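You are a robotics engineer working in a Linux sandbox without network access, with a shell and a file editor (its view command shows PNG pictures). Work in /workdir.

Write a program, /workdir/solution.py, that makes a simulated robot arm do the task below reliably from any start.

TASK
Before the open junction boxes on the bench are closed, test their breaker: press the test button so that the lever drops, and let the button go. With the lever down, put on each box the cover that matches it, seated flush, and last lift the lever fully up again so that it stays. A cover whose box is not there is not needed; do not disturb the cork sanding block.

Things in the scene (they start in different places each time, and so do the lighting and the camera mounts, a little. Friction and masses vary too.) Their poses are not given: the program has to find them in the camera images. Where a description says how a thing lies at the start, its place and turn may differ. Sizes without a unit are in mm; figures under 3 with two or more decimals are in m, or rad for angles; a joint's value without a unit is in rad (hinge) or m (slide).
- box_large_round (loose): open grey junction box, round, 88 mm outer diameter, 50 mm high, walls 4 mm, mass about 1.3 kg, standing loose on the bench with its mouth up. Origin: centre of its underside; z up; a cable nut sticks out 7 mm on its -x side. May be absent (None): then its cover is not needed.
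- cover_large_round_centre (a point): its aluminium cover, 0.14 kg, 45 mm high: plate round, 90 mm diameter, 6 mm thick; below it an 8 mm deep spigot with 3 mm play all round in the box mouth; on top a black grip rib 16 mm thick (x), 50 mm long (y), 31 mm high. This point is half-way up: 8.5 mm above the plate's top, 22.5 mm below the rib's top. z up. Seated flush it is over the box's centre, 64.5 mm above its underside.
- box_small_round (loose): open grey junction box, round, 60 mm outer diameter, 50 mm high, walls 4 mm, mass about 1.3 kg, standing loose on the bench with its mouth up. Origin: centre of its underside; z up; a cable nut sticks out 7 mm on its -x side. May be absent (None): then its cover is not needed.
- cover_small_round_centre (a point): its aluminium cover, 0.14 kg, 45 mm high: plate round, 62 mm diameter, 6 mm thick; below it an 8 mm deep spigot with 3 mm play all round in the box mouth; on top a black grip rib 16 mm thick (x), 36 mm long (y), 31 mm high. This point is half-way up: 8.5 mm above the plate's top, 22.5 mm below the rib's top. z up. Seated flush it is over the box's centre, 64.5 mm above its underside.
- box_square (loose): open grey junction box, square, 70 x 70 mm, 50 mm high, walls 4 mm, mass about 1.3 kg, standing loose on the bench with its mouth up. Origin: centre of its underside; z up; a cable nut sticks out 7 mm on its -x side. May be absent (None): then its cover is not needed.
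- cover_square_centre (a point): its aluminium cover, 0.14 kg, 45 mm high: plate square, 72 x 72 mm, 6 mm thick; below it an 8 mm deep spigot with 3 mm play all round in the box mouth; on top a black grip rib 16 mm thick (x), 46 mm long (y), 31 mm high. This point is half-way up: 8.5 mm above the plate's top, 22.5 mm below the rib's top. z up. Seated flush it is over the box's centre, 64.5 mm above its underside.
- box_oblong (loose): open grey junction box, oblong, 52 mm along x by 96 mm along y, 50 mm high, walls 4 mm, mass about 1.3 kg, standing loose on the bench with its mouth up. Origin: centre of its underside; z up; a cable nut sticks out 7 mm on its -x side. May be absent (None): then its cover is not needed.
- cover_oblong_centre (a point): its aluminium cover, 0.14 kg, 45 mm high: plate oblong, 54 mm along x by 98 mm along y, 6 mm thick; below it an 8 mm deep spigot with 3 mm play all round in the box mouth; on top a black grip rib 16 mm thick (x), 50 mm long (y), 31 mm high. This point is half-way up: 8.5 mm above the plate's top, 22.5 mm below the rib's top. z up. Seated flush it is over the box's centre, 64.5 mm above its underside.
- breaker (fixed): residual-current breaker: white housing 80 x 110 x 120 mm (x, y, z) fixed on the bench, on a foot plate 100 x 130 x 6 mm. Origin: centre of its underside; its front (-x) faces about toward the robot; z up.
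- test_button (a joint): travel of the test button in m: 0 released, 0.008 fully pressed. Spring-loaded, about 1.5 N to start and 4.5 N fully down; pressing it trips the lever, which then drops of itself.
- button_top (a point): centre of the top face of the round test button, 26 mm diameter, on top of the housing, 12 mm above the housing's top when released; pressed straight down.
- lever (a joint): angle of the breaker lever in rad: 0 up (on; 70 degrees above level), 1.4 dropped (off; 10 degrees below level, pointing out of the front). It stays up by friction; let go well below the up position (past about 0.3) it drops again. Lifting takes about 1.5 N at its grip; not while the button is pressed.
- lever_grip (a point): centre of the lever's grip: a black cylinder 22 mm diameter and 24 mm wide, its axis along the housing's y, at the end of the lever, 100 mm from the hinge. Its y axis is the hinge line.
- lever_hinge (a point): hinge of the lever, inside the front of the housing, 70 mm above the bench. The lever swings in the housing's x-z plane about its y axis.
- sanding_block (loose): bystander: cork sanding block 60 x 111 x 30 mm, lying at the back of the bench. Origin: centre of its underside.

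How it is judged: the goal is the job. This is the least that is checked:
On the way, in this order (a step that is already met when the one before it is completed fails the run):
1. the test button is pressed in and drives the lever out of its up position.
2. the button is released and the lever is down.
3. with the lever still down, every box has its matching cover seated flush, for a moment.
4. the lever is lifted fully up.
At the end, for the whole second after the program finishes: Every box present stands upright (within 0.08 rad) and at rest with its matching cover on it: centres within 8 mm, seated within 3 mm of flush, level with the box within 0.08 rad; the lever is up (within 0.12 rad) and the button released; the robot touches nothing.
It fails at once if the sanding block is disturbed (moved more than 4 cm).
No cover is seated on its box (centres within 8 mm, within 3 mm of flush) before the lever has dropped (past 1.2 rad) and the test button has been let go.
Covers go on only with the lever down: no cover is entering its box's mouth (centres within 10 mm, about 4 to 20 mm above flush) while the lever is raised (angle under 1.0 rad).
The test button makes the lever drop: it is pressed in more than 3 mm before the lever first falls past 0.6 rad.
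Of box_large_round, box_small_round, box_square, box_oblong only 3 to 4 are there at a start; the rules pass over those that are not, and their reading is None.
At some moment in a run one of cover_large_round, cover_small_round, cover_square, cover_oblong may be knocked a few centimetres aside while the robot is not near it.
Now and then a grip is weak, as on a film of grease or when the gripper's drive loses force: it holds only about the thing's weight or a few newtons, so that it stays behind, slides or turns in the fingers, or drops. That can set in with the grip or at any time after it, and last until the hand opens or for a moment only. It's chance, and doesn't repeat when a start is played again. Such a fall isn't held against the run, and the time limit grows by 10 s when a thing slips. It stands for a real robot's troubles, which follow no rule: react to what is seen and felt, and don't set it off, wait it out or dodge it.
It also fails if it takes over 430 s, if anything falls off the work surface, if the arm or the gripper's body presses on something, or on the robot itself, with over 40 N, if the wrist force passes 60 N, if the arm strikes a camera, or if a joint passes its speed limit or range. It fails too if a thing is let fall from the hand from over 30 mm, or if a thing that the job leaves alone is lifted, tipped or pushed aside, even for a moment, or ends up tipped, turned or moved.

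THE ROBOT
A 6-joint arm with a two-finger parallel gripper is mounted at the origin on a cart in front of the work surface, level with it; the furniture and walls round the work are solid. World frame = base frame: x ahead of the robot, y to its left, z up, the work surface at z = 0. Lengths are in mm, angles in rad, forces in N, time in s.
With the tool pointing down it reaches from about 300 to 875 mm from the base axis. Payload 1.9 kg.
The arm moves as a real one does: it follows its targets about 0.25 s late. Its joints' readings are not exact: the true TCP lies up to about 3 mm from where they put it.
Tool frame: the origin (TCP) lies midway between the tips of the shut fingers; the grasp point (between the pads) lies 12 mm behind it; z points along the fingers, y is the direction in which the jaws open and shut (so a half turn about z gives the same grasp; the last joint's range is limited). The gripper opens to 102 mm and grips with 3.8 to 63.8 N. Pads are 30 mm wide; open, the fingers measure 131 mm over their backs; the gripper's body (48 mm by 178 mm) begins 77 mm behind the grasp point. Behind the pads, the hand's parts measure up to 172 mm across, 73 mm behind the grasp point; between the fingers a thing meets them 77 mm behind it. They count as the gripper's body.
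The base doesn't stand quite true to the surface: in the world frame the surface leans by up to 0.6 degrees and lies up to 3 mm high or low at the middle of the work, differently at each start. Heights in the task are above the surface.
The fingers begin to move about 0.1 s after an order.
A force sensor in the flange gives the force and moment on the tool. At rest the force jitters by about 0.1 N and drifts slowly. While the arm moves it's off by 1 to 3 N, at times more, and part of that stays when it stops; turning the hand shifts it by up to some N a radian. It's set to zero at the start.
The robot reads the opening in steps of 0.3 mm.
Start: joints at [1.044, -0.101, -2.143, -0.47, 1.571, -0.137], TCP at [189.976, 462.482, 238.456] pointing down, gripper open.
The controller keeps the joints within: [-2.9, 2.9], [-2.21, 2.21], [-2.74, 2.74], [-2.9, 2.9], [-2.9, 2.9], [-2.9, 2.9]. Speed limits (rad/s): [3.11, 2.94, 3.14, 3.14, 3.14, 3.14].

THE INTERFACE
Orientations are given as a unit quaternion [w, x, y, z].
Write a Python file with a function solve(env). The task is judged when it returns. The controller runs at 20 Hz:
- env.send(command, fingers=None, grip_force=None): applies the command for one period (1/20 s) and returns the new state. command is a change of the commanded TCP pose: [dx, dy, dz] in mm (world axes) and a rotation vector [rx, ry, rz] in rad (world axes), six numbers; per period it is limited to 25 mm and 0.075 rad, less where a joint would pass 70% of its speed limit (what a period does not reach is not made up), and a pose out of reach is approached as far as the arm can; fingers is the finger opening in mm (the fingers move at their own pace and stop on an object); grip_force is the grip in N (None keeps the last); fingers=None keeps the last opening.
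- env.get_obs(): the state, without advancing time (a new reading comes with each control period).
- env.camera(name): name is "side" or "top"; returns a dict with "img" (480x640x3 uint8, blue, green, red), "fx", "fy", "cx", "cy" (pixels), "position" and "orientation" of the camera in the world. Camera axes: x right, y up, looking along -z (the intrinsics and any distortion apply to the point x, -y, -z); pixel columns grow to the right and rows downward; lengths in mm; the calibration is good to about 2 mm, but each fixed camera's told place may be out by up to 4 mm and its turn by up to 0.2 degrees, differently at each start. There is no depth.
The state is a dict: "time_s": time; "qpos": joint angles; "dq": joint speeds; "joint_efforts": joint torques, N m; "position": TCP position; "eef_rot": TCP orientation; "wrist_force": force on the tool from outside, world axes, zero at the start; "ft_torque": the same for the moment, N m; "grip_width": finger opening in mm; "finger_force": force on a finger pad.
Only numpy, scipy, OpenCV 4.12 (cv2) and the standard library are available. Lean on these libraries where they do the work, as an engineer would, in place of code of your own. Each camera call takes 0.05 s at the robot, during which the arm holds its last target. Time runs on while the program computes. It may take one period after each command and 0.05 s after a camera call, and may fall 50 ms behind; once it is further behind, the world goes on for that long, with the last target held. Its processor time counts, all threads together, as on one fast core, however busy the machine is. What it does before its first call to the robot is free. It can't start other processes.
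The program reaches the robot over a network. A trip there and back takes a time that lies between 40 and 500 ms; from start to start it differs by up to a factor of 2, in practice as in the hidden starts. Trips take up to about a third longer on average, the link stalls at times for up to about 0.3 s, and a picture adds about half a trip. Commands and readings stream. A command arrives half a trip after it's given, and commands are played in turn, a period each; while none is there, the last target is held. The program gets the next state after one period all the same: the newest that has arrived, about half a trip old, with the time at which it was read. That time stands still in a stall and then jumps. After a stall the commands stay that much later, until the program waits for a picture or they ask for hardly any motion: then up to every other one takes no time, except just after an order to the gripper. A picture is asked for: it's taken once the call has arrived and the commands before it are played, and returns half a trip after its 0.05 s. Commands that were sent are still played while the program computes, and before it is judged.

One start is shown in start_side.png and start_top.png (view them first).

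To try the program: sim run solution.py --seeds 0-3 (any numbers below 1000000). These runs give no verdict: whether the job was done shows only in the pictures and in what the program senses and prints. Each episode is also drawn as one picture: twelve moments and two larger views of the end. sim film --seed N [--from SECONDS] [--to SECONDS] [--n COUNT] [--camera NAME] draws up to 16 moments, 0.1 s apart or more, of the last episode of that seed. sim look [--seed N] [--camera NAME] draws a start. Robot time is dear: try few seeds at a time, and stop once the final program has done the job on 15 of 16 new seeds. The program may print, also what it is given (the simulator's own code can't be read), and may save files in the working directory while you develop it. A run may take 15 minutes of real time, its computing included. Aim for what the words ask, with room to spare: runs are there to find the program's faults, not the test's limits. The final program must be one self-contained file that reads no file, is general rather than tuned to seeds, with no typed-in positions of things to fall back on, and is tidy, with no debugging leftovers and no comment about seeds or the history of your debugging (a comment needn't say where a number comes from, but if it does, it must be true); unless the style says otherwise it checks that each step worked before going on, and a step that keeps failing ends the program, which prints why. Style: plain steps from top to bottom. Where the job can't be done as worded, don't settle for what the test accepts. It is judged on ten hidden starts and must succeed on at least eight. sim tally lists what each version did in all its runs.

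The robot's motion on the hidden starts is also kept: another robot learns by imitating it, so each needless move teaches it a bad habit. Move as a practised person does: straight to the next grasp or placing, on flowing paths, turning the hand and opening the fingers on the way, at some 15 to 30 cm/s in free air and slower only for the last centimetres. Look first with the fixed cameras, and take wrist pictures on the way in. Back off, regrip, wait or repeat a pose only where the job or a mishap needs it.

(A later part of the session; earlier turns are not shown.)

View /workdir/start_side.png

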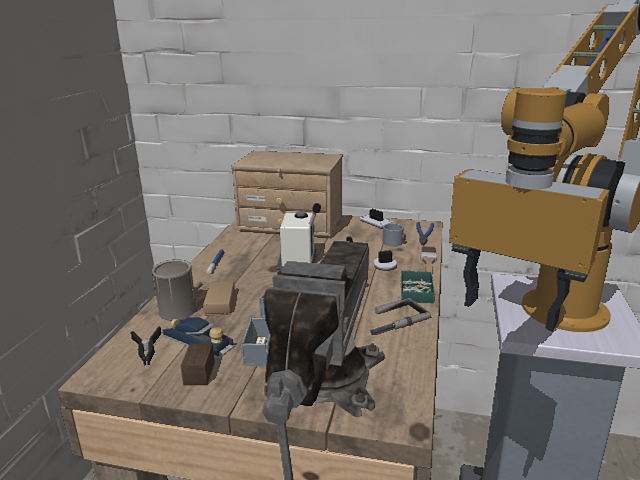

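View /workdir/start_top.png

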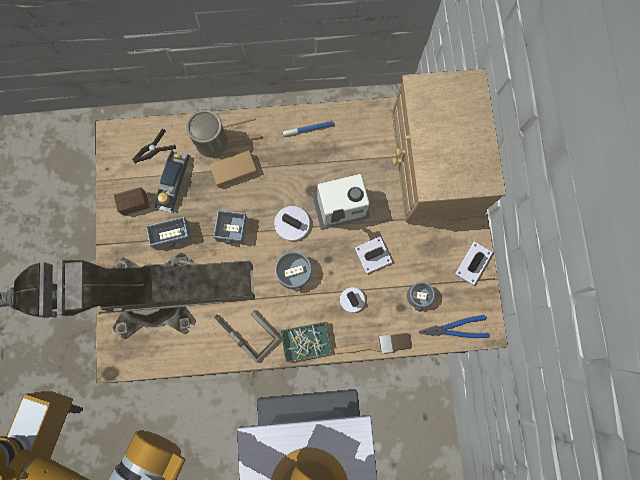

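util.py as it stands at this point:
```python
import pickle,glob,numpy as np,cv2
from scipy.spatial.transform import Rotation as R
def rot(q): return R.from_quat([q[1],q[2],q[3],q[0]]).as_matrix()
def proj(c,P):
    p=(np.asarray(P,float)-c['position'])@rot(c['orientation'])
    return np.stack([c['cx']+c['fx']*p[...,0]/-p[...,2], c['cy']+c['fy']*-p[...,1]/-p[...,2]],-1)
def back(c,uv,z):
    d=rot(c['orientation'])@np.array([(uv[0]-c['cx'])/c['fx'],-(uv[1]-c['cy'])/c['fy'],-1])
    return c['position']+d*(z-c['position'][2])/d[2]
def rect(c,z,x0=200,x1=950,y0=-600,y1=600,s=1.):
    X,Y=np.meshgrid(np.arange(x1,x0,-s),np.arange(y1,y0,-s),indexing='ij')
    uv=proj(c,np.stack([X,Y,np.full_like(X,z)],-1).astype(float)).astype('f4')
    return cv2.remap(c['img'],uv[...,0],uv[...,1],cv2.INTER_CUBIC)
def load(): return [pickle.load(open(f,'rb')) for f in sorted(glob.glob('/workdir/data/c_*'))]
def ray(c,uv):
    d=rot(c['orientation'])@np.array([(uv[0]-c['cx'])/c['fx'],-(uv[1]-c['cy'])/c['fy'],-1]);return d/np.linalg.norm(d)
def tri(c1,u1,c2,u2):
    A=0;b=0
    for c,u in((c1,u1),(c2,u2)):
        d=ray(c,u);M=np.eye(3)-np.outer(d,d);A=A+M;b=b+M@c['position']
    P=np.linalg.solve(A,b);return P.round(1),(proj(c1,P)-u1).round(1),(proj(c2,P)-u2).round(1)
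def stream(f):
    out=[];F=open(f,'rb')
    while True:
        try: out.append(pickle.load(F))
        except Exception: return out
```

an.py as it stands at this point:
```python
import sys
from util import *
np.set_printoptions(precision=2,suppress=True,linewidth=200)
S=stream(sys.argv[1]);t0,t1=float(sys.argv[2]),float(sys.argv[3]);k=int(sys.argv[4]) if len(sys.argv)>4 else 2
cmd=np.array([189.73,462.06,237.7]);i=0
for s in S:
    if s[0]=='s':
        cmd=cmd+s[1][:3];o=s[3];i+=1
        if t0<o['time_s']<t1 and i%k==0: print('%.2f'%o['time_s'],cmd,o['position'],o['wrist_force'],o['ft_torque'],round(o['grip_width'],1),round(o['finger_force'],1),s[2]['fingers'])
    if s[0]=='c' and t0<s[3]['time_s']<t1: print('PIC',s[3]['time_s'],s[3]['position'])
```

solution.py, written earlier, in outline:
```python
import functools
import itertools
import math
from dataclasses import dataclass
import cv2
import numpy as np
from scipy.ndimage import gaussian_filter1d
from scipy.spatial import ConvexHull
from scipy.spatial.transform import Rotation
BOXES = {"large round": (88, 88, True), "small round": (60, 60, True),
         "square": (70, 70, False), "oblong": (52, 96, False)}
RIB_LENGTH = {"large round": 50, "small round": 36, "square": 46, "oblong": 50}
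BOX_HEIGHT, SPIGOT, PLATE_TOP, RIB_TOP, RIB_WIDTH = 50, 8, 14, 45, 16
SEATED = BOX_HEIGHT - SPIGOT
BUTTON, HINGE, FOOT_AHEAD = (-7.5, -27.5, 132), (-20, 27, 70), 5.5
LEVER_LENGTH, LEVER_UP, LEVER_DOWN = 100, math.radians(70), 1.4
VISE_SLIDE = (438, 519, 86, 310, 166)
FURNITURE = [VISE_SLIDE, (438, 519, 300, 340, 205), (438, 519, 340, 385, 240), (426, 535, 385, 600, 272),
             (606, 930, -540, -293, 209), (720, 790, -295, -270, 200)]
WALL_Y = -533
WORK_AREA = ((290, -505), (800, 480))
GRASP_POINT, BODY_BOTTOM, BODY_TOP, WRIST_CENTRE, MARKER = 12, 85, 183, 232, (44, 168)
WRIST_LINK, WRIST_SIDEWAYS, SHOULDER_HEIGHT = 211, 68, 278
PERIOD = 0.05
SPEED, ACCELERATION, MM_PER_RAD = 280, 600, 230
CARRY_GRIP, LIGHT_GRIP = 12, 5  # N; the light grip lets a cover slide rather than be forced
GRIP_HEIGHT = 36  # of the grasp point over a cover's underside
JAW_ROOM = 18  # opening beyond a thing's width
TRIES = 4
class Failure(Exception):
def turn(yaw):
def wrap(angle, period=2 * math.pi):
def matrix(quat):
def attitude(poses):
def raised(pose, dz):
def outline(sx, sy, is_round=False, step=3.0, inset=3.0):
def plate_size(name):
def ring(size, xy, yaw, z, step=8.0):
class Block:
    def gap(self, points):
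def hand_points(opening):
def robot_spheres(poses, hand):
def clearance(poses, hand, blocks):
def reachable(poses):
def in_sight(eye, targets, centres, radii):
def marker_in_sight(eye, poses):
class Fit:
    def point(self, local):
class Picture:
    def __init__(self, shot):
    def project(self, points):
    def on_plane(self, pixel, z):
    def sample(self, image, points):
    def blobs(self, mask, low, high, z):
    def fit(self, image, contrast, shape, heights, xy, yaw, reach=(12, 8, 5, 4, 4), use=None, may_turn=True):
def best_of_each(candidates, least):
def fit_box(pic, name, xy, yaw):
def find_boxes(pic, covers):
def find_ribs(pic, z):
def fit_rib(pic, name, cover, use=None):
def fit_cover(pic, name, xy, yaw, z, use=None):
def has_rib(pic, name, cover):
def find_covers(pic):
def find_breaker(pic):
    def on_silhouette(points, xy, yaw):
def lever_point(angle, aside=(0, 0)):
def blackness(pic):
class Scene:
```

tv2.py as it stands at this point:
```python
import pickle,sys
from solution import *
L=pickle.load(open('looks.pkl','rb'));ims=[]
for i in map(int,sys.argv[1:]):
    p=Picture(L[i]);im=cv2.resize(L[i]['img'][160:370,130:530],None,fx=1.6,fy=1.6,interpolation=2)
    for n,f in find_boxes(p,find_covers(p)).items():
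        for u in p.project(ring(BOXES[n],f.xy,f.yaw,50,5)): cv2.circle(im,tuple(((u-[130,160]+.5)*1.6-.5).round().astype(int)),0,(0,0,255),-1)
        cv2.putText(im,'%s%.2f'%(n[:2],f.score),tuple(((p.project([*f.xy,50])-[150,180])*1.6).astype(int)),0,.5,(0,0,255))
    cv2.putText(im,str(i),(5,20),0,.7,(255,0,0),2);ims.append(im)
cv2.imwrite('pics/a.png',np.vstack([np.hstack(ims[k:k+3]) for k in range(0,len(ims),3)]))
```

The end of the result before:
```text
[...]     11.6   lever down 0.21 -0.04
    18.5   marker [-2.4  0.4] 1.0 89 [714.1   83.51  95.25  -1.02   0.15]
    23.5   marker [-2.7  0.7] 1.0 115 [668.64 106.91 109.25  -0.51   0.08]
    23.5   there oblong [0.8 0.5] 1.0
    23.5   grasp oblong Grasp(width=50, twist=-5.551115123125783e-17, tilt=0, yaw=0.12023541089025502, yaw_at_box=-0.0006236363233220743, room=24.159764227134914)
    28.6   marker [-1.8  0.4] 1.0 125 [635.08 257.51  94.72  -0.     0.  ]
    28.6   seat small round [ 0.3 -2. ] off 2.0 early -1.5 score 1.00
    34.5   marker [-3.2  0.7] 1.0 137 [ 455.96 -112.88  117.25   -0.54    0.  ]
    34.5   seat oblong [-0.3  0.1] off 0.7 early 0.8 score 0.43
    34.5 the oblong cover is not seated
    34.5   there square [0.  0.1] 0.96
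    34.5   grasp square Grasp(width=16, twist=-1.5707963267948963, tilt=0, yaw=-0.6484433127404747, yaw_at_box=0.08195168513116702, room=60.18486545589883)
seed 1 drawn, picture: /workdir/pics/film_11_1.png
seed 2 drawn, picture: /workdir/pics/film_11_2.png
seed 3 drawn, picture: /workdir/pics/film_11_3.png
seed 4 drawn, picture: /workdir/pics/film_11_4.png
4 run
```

```bash
cd /workdir; cat > pics.py <<'E'
import sys
from util import *
S=stream(sys.argv[1]);P=[s for s in S if s[0]=='c' and s[1]=='top'];sel=[int(x) for x in sys.argv[2:]] or range(len(P))
ims=[]
for i in sel:
    im=cv2.resize(P[i][2]['img'][140:390,120:540],None,fx=1.5,fy=1.5,interpolation=2);cv2.putText(im,'%d t=%.1f'%(i%len(P),P[i][3]['time_s']),(5,20),0,.7,(0,0,255),2);ims.append(im)
while len(ims)%3: ims.append(ims[0]*0)
cv2.imwrite('pics/a.png',np.vstack([np.hstack(ims[k:k+3]) for k in range(0,len(ims),3)]))
E
python3 pics.py data/run_1799216476178753560.pkl; mv pics/a.png pics/b.png; python3 pics.py data/run_1799216476190282342.pkl; python3 an.py data/run_1799216476190282342.pkl 23.5 26;echo; python3 an.py data/run_1799216476178753560.pkl 34.5 37; sim film --seed 2 --from 24 --to 25.4 --n 6;  sim film --seed 4 --from 35 --to 36.2 --n 6
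```

View /workdir/pics/a.png

View /workdir/pics/b.png

```text
PIC 23.525 [391.96  33.18 101.75]
23.55 [391.7   32.75 101.01] [391.95  33.19 101.75] [-2.3  -0.71 -1.14] [-0.01 -0.02 -0.02] 50.0 5.0 34
23.67 [391.9   31.36 101.31] [391.94  33.22 101.75] [-2.4  -0.68 -0.93] [-0.01 -0.02 -0.01] 50.0 5.0 34
23.77 [392.65  26.07 102.43] [391.94  33.23 101.75] [-1.96 -0.55 -0.91] [-0.01 -0.01 -0.03] 50.0 5.0 34
23.84 [394.19  15.3  104.46] [391.94  33.24 101.76] [-2.25 -0.75 -0.9 ] [-0.   -0.01 -0.02] 50.0 5.0 34
23.95 [396.44  -0.55 105.9 ] [391.94  33.24 101.76] [-2.33 -0.54 -0.8 ] [-0.01 -0.01 -0.01] 50.0 5.0 34
24.02 [399.01 -18.58 104.13] [391.95  33.25 101.79] [-2.74 -0.59 -1.04] [-0.01  0.   -0.02] 50.0 5.0 34
24.17 [401.57 -36.54 100.36] [392.19  31.84 102.24] [-1.67  0.13 -1.19] [ 0.03 -0.02 -0.01] 50.0 5.0 34
24.24 [404.1  -54.3   95.56] [392.08  28.69 102.4 ] [-2.21  0.4  -1.42] [ 0.04  0.01 -0.01] 50.0 5.0 34
24.36 [406.6  -71.83  89.83] [393.91  18.72 104.32] [-2.43  0.23 -1.58] [ 0.05 -0.01 -0.01] 50.0 5.0 34
24.48 [409.05 -89.07  83.24] [396.98   3.49 106.24] [-1.71 -0.44 -0.28] [ 0.02 -0.03 -0.02] 50.0 5.0 34
24.57 [ 411.31 -104.93   75.81] [398.78 -10.28 105.56] [-2.05 -0.63 -1.03] [ 0.   -0.   -0.01] 50.0 5.0 34
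24.66 [ 412.79 -115.31   65.45] [400.85 -24.57 103.6 ] [-1.91 -0.44 -1.16] [ 0.01 -0.   -0.02] 50.0 5.0 34
24.76 [ 413.21 -118.21   50.27] [403.22 -41.06 100.02] [-2.28  0.27 -1.79] [-0.01 -0.02 -0.02] 50.0 5.0 34
24.86 [ 413.24 -118.42   36.15] [405.1  -56.89  95.34] [-2.09 -0.36 -0.94] [-0.02  0.   -0.  ] 50.0 5.0 34
24.94 [ 413.24 -118.43   27.72] [406.89 -69.33  91.47] [-1.96  1.01 -1.95] [ 0.   -0.01 -0.02] 50.0 5.0 34
25.06 [ 413.24 -118.43   24.69] [409.72 -87.31  84.89] [-2.63  0.02 -1.43] [-0.03 -0.01 -0.02] 50.0 5.0 34
25.06 [ 413.24 -118.43   24.29] [409.72 -87.31  84.89] [-2.63  0.02 -1.43] [-0.03 -0.01 -0.02] 50.0 5.0 34

PIC 34.55 [ 456.09 -112.69  117.45]
34.72 [ 455.62 -113.55  116.5 ] [ 456.06 -112.71  117.42] [ 1.01  4.1  -1.47] [ 0.13 -0.04 -0.04] 50.0 5.0 34
34.80 [ 454.34 -116.34  115.39] [ 456.05 -112.72  117.42] [ 1.46  4.38 -1.56] [ 0.12 -0.03 -0.04] 50.0 5.0 34
34.90 [ 450.99 -123.6   112.43] [ 456.05 -112.72  117.41] [ 1.26  4.21 -1.64] [ 0.11 -0.03 -0.05] 50.0 5.0 34
35.00 [ 445.45 -135.64  106.93] [ 456.05 -112.72  117.41] [ 1.6   4.11 -1.85] [ 0.12 -0.04 -0.05] 50.0 5.0 34
35.02 [ 438.54 -150.63   98.78] [ 456.05 -112.72  117.41] [ 1.42  4.2  -1.67] [ 0.12 -0.04 -0.04] 50.0 5.0 34
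35.12 [ 431.57 -165.77   88.98] [ 456.05 -112.72  117.41] [ 1.65  4.21 -1.68] [ 0.12 -0.03 -0.05] 50.0 5.0 34
35.31 [ 425.12 -179.78   78.02] [ 455.94 -113.03  117.32] [ 1.53  3.89 -1.67] [ 0.12 -0.04 -0.05] 50.0 5.0 34
35.40 [ 420.94 -188.86   64.45] [ 455.56 -114.02  117.01] [ 1.28  4.39 -1.81] [ 0.14 -0.05 -0.04] 50.0 5.0 34
35.50 [ 419.97 -190.96   48.28] [ 454.1  -117.48  115.72] [ 1.64  5.17 -1.02] [ 0.18 -0.05 -0.04] 50.0 5.0 34
35.56 [ 419.91 -191.09   35.59] [ 452.48 -121.22  114.21] [ 1.55  4.39 -1.51] [ 0.17 -0.05 -0.05] 50.0 5.0 34
35.68 [ 419.91 -191.1    28.96] [ 446.98 -133.83  108.39] [ 2.74  5.23 -1.74] [ 0.16 -0.05 -0.05] 50.0 5.0 34
35.78 [ 419.91 -191.1    27.03] [ 441.   -147.1   101.07] [ 1.95  4.61 -1.68] [ 0.13 -0.04 -0.04] 50.0 5.0 34
35.92 [ 419.91 -191.1    26.86] [ 432.48 -165.76   88.76] [ 1.94  3.37 -2.07] [ 0.08 -0.02 -0.05] 50.0 5.0 34
picture: /workdir/pics/part_0_2.png
picture: /workdir/pics/part_1_4.png
```

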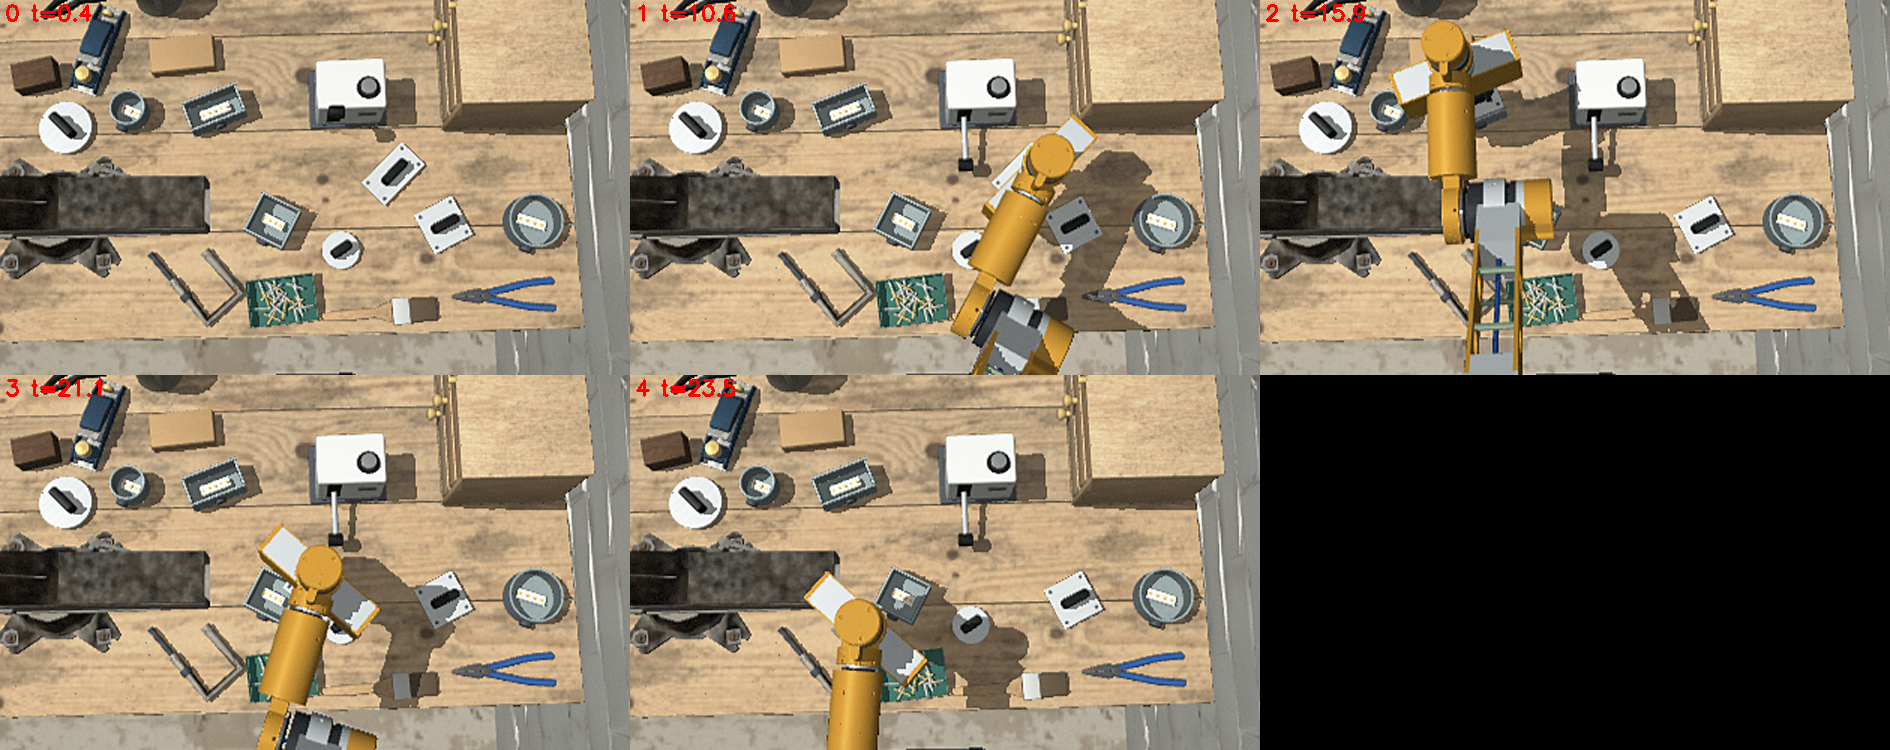

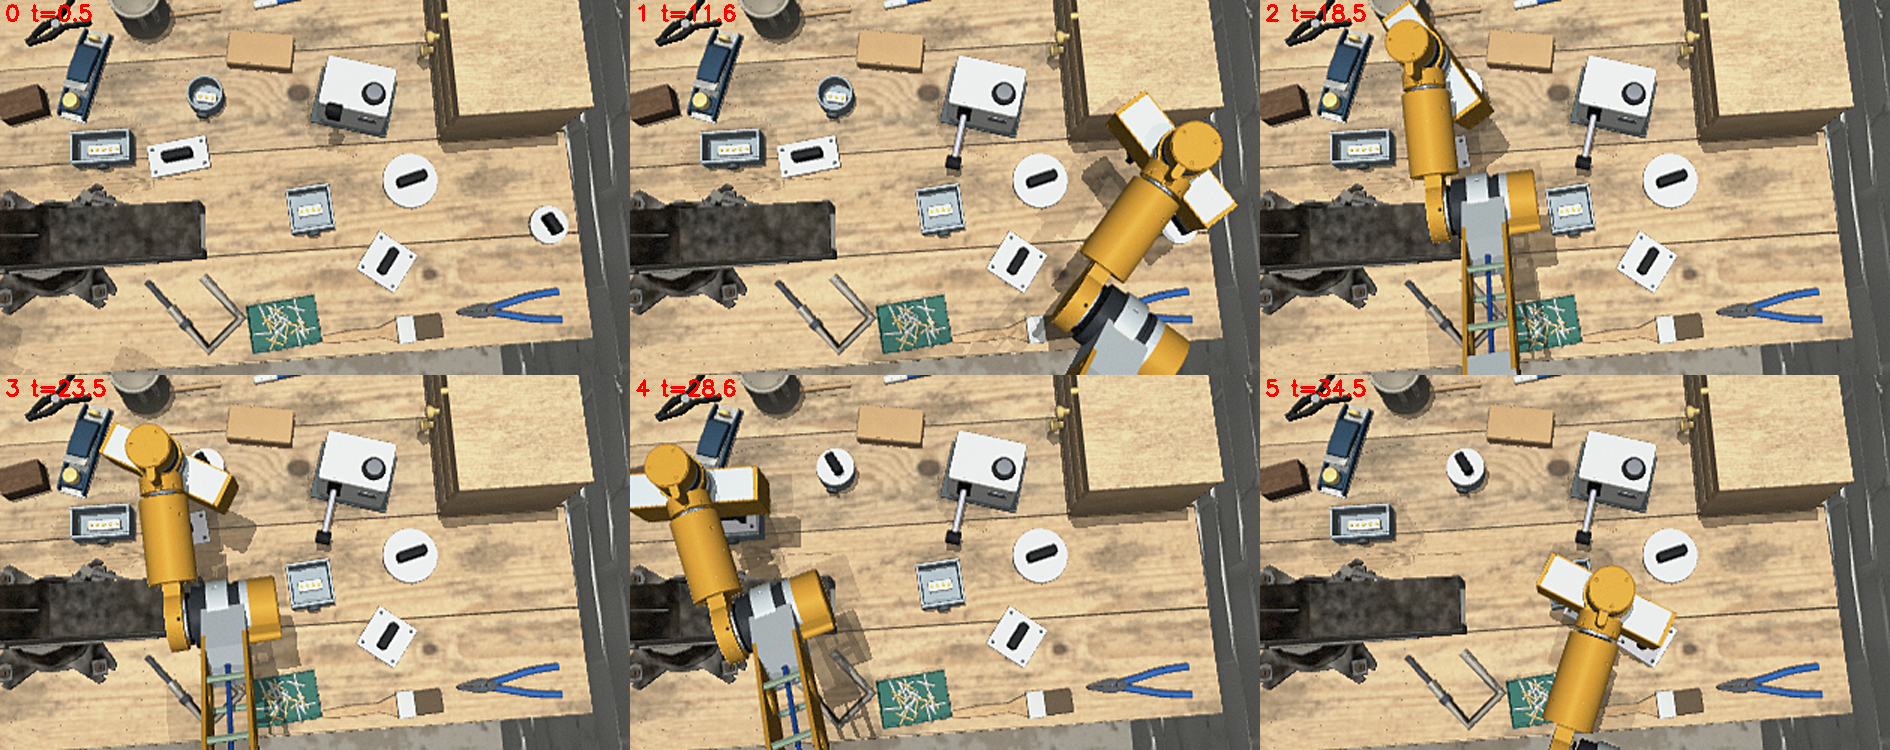

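```bash
cd /workdir; cat > seat.py <<'E'
import sys
from util import *
from solution import *
def mark(c,z,xy,yaw,size):
    im=rect(c,z,xy[0]-60,xy[0]+60,xy[1]-60,xy[1]+60,.25)[:480,:480].copy()
    for q in outline(*size)[0]@turn(yaw).T: cv2.circle(im,(int(round(240-q[1]*4)),int(round(240-q[0]*4))),1,(0,0,255),-1)
    return im
rows=[]
for f,n,ih,ic,off in (('data/run_1799216476466860524.pkl','square',8,9,(.1,5.6)),('data/run_1799216476338594633.pkl','oblong',4,7,(1.3,-4.9))):
    P=[s for s in stream(f) if s[0]=='c' and s[1]=='top'];p=Picture(P[0][2]);C=find_covers(p);B=find_boxes(p,C);b=B[n];c=C[n]
    o=P[ih][3];print(b,c,o['position'])
    rows.append(np.hstack([mark(P[0][2],14,c.xy,c.yaw,plate_size(n)),mark(P[0][2],50,b.xy,b.yaw,BOXES[n]),mark(P[ih][2],o['position'][2]-12,o['position'][:2]+off,b.yaw,plate_size(n)),mark(P[ic][2],56,b.xy,b.yaw,plate_size(n))]))
cv2.imwrite('pics/a.png',np.vstack(rows))
E
python3 seat.py; python3 an.py data/run_1799216476338594633.pkl 21.5 30.5 3
```

View /workdir/pics/a.png

```text
Fit(xy=array([624.35627124, 344.81705033]), yaw=np.float64(-0.0754127918985871), z=0, score=np.float64(0.9270833333333334)) Fit(xy=array([651.5051782 ,  23.71095651]), yaw=np.float64(-0.37444399169707193), z=0, score=1.0) [625.07273788 340.84937863  92.84338721]
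Fit(xy=array([ 402.07320968, -295.04966021]), yaw=np.float64(0.5491400640707377), z=0, score=np.float64(0.9313725490196079)) Fit(xy=array([628.73552243, 291.97296904]), yaw=np.float64(-0.9816342177653862), z=0, score=1.0) [ 400.54290243 -293.43129525   90.73250681]
21.53 [626.36 293.06  27.29] [626.51 295.04  70.63] [ 0.07 -0.96 -0.49] [-0.01  0.   -0.01] 34.1 0.0 34
21.68 [626.36 293.06  25.86] [627.09 295.25  68.38] [ 0.14 -0.71  0.27] [-0.02  0.01 -0.01] 34.1 0.0 34
21.82 [626.36 293.06  25.86] [627.35 295.27  58.85] [ 0.13 -1.03  0.67] [-0. -0. -0.] 34.1 0.0 34
22.02 [626.36 293.06  25.86] [625.81 293.77  37.15] [ 0.15 -0.16 -1.27] [-0.01  0.01 -0.  ] 34.1 0.0 0
22.17 [626.36 293.06  25.86] [625.8  293.35  29.23] [ 0.16 -1.16 -0.93] [-0.02 -0.   -0.  ] 34.1 0.0 0
22.28 [626.36 293.06  25.86] [626.27 293.43  28.  ] [ 0.24 -0.25  0.1 ] [-0.02 -0.   -0.01] 34.1 0.0 0
22.45 [626.36 293.06  26.33] [626.5  293.47  27.4 ] [-0.18 -0.66  0.27] [-0.01 -0.   -0.  ] 31.8 0.0 0
22.62 [626.36 293.06  33.37] [626.64 293.52  27.08] [-0.11 -0.76  1.62] [-0.1   0.1  -0.01] 15.9 12.0 0
22.77 [626.36 293.06  53.56] [626.8  293.58  27.08] [-0.27 -0.86  2.34] [-0.13  0.14 -0.01] 15.9 12.0 0
22.89 [626.05 292.26  83.47] [626.86 293.59  27.08] [-0.56 -0.61  2.77] [-0.13  0.15 -0.02] 15.9 12.0 0
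23.07 [621.49 280.4  108.2 ] [626.26 293.39  27.56] [ 0.53 -0.27 -2.19] [-0.01  0.   -0.  ] 15.9 12.0 0
23.17 [612.68 257.54 134.25] [626.05 293.32  32.48] [ 0.28 -0.6  -2.7 ] [-0.01  0.01 -0.01] 15.9 12.0 0
23.38 [603.03 232.5  162.38] [626.53 293.3   59.71] [ 1.15 -1.12 -2.25] [-0.01  0.   -0.01] 15.9 12.0 0
23.52 [593.38 207.45 190.3 ] [626.32 290.62  84.93] [ 0.61 -0.23 -1.73] [ 0.04 -0.02  0.  ] 15.9 12.0 0
23.67 [584.59 184.63 213.65] [621.29 278.08 109.82] [ 0.46 -0.34 -2.14] [ 0.03 -0.01 -0.  ] 15.9 12.0 0
23.79 [574.49 158.43 220.57] [615.01 261.12 131.91] [ 0.66  0.01 -2.45] [ 0.   -0.01 -0.01] 15.9 12.0 0
23.97 [561.8  125.48 222.23] [604.93 233.46 164.79] [ 0.51 -0.7  -1.88] [-0.01  0.01 -0.01] 15.9 12.0 0
24.12 [548.8   91.73 223.51] [595.91 209.22 192.23] [-0.03 -0.38 -1.92] [-0.02  0.01 -0.  ] 15.9 12.0 0
24.27 [535.79  57.96 224.  ] [586.99 185.47 212.86] [ 0.79  0.11 -1.35] [ 0.01 -0.   -0.01] 15.9 12.0 0
24.40 [523.01  24.78 216.7 ] [577.15 161.14 220.61] [ 0.06 -0.64 -1.47] [ 0.02 -0.   -0.01] 15.9 12.0 0
24.54 [510.38  -7.99 206.52] [565.53 131.44 224.  ] [ 0.26 -0.39 -1.28] [-0.  0. -0.] 15.9 12.0 0
24.70 [497.79 -40.68 196.  ] [552.07  96.41 226.06] [ 1.7  -2.42 -1.  ] [-0.02  0.   -0.02] 15.9 12.0 0
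24.82 [485.22 -73.3  185.12] [541.08  68.44 225.78] [ 0.47 -0.54 -2.04] [-0.02  0.01 -0.  ] 15.9 12.0 0
24.99 [ 472.69 -105.84  173.9 ] [527.03  31.51 219.87] [ 0.01 -0.06 -1.28] [-0.02  0.01 -0.01] 15.9 12.0 0
25.14 [ 460.18 -138.3   162.34] [514.28  -1.36 210.59] [ 0.46 -1.32 -1.43] [-0.02 -0.   -0.01] 15.9 12.0 0
25.32 [ 447.7  -170.69  150.44] [499.63 -39.53 198.58] [-0.15 -1.76 -0.84] [-0.04  0.01 -0.02] 15.9 12.0 0
25.44 [ 435.26 -202.99  138.21] [489.23 -66.73 189.58] [ 0.35 -1.14 -0.92] [-0.03  0.   -0.01] 15.9 12.0 0
25.61 [ 422.85 -235.2   125.65] [ 475.58 -102.97  177.95] [-0.14 -1.4  -1.22] [-0.02  0.01 -0.01] 15.9 12.0 0
25.77 [ 411.27 -265.26  113.6 ] [ 462.46 -137.26  165.75] [ 0.2  -1.15 -1.12] [-0.02  0.01 -0.01] 15.9 12.0 0
25.88 [ 403.27 -286.01  103.47] [ 452.8  -162.25  156.52] [-0.54 -1.86 -0.9 ] [-0.05  0.03 -0.01] 15.9 12.0 0
26.06 [ 400.58 -293.01   92.59] [ 439.59 -196.6   143.75] [ 0.32 -1.38 -2.89] [-0.    0.   -0.01] 15.9 12.0 0
26.18 [ 400.25 -293.87   89.9 ] [ 430.51 -220.52  134.63] [ 0.98 -1.24 -1.21] [-0.03  0.01 -0.01] 15.9 12.0 0
26.33 [ 400.24 -293.88   89.86] [ 417.32 -251.4   121.01] [ 0.54 -2.4  -1.73] [-0.05  0.04 -0.01] 15.9 12.0 0
26.52 [ 400.24 -293.88   89.86] [ 406.38 -279.33  106.88] [-1.2  -2.77 -1.78] [-0.1   0.04 -0.01] 15.9 12.0 0
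26.67 [ 400.24 -293.88   89.86] [ 402.32 -287.91   96.74] [-0.29 -2.33 -1.83] [-0.06  0.03 -0.01] 15.9 12.0 0
26.77 [ 400.24 -293.88   89.86] [ 401.33 -290.34   93.13] [-0.48 -2.14 -1.91] [-0.04  0.01 -0.01] 15.9 12.0 0
PIC 27.45 [ 400.54 -293.43   90.73]
27.53 [ 400.28 -293.71   89.6 ] [ 400.52 -293.44   90.69] [-0.73 -2.18 -1.48] [-0.03  0.02 -0.02] 15.9 12.0 0
27.70 [ 400.56 -292.2    87.08] [ 400.49 -293.46   90.63] [-0.51 -2.13 -1.79] [-0.03  0.01 -0.02] 15.9 12.0 0
27.84 [ 400.85 -290.69   82.28] [ 400.5  -293.44   90.62] [-0.59 -1.91 -1.86] [-0.02  0.01 -0.02] 15.9 5.0 0
27.94 [ 400.88 -290.51   77.04] [ 400.49 -293.43   90.6 ] [-0.74 -2.21 -1.91] [-0.03  0.01 -0.02] 15.9 5.0 0
28.07 [ 400.88 -290.51   71.79] [ 400.69 -293.63   90.55] [-0.49 -2.24 -1.68] [-0.02  0.02 -0.01] 15.9 5.0 0
28.26 [ 400.88 -290.51   66.58] [ 400.99 -293.01   88.19] [-0.57 -2.26 -1.87] [-0.03  0.02 -0.01] 15.9 5.0 0
28.42 [ 400.88 -290.51   63.2 ] [ 401.02 -291.06   83.09] [-0.14 -1.63 -1.21] [-0.03  0.   -0.01] 15.9 5.0 0
28.57 [ 400.88 -290.51   62.58] [ 401.08 -290.34   77.64] [ 0.21 -1.71 -1.65] [-0.03  0.01 -0.01] 15.9 5.0 0
28.70 [ 400.88 -290.51   62.58] [ 401.1 -290.2   73.5] [-0.56 -1.41 -1.66] [-0.03  0.01 -0.01] 15.9 5.0 0
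28.86 [ 400.88 -290.51   62.58] [ 401.08 -290.09   68.37] [-0.45 -2.19 -1.65] [-0.03  0.02 -0.01] 15.9 5.0 0
28.98 [ 400.88 -290.51   62.13] [ 400.98 -289.98   65.33] [-0.51 -2.26 -1.56] [-0.04  0.   -0.  ] 15.9 5.0 0
29.17 [ 400.88 -290.51   61.68] [ 401.43 -290.38   64.37] [-0.98 -1.36  2.67] [0.16 0.07 0.01] 15.9 5.0 34
29.30 [ 400.88 -290.51   61.68] [ 401.55 -290.52   64.28] [-1.32 -1.72  3.96] [ 0.05  0.12 -0.  ] 15.9 5.0 34
29.50 [ 400.88 -290.51   61.74] [ 401.69 -290.63   64.23] [-1.71 -0.91  6.52] [ 0.23  0.16 -0.  ] 15.9 5.0 34
29.58 [ 400.88 -290.51   65.53] [ 401.7  -290.66   64.02] [-0.19 -1.58 -0.34] [-0.02 -0.   -0.01] 17.2 0.0 34
29.79 [ 400.98 -290.49   80.96] [ 401.01 -289.98   62.35] [-0.42 -1.72 -0.3 ] [-0.04  0.01 -0.01] 33.8 0.0 34
29.94 [ 405.53 -289.72  101.14] [ 400.98 -289.96   62.29] [-0.46 -1.66  0.14] [-0.04  0.   -0.01] 34.1 0.0 34
30.08 [ 426.1  -286.21  109.23] [ 401.03 -290.01   62.58] [-0.42 -1.72 -0.25] [-0.04 -0.   -0.01] 34.1 0.0 34
30.23 [ 455.83 -281.14  107.59] [ 400.1  -289.13   66.55] [-0.77 -1.96 -0.91] [-0.02  0.02 -0.01] 34.1 0.0 34
30.39 [ 476.01 -277.7    96.91] [ 401.53 -289.53   82.31] [-1.12 -2.38 -0.98] [-0.03  0.04 -0.02] 34.1 0.0 34
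```

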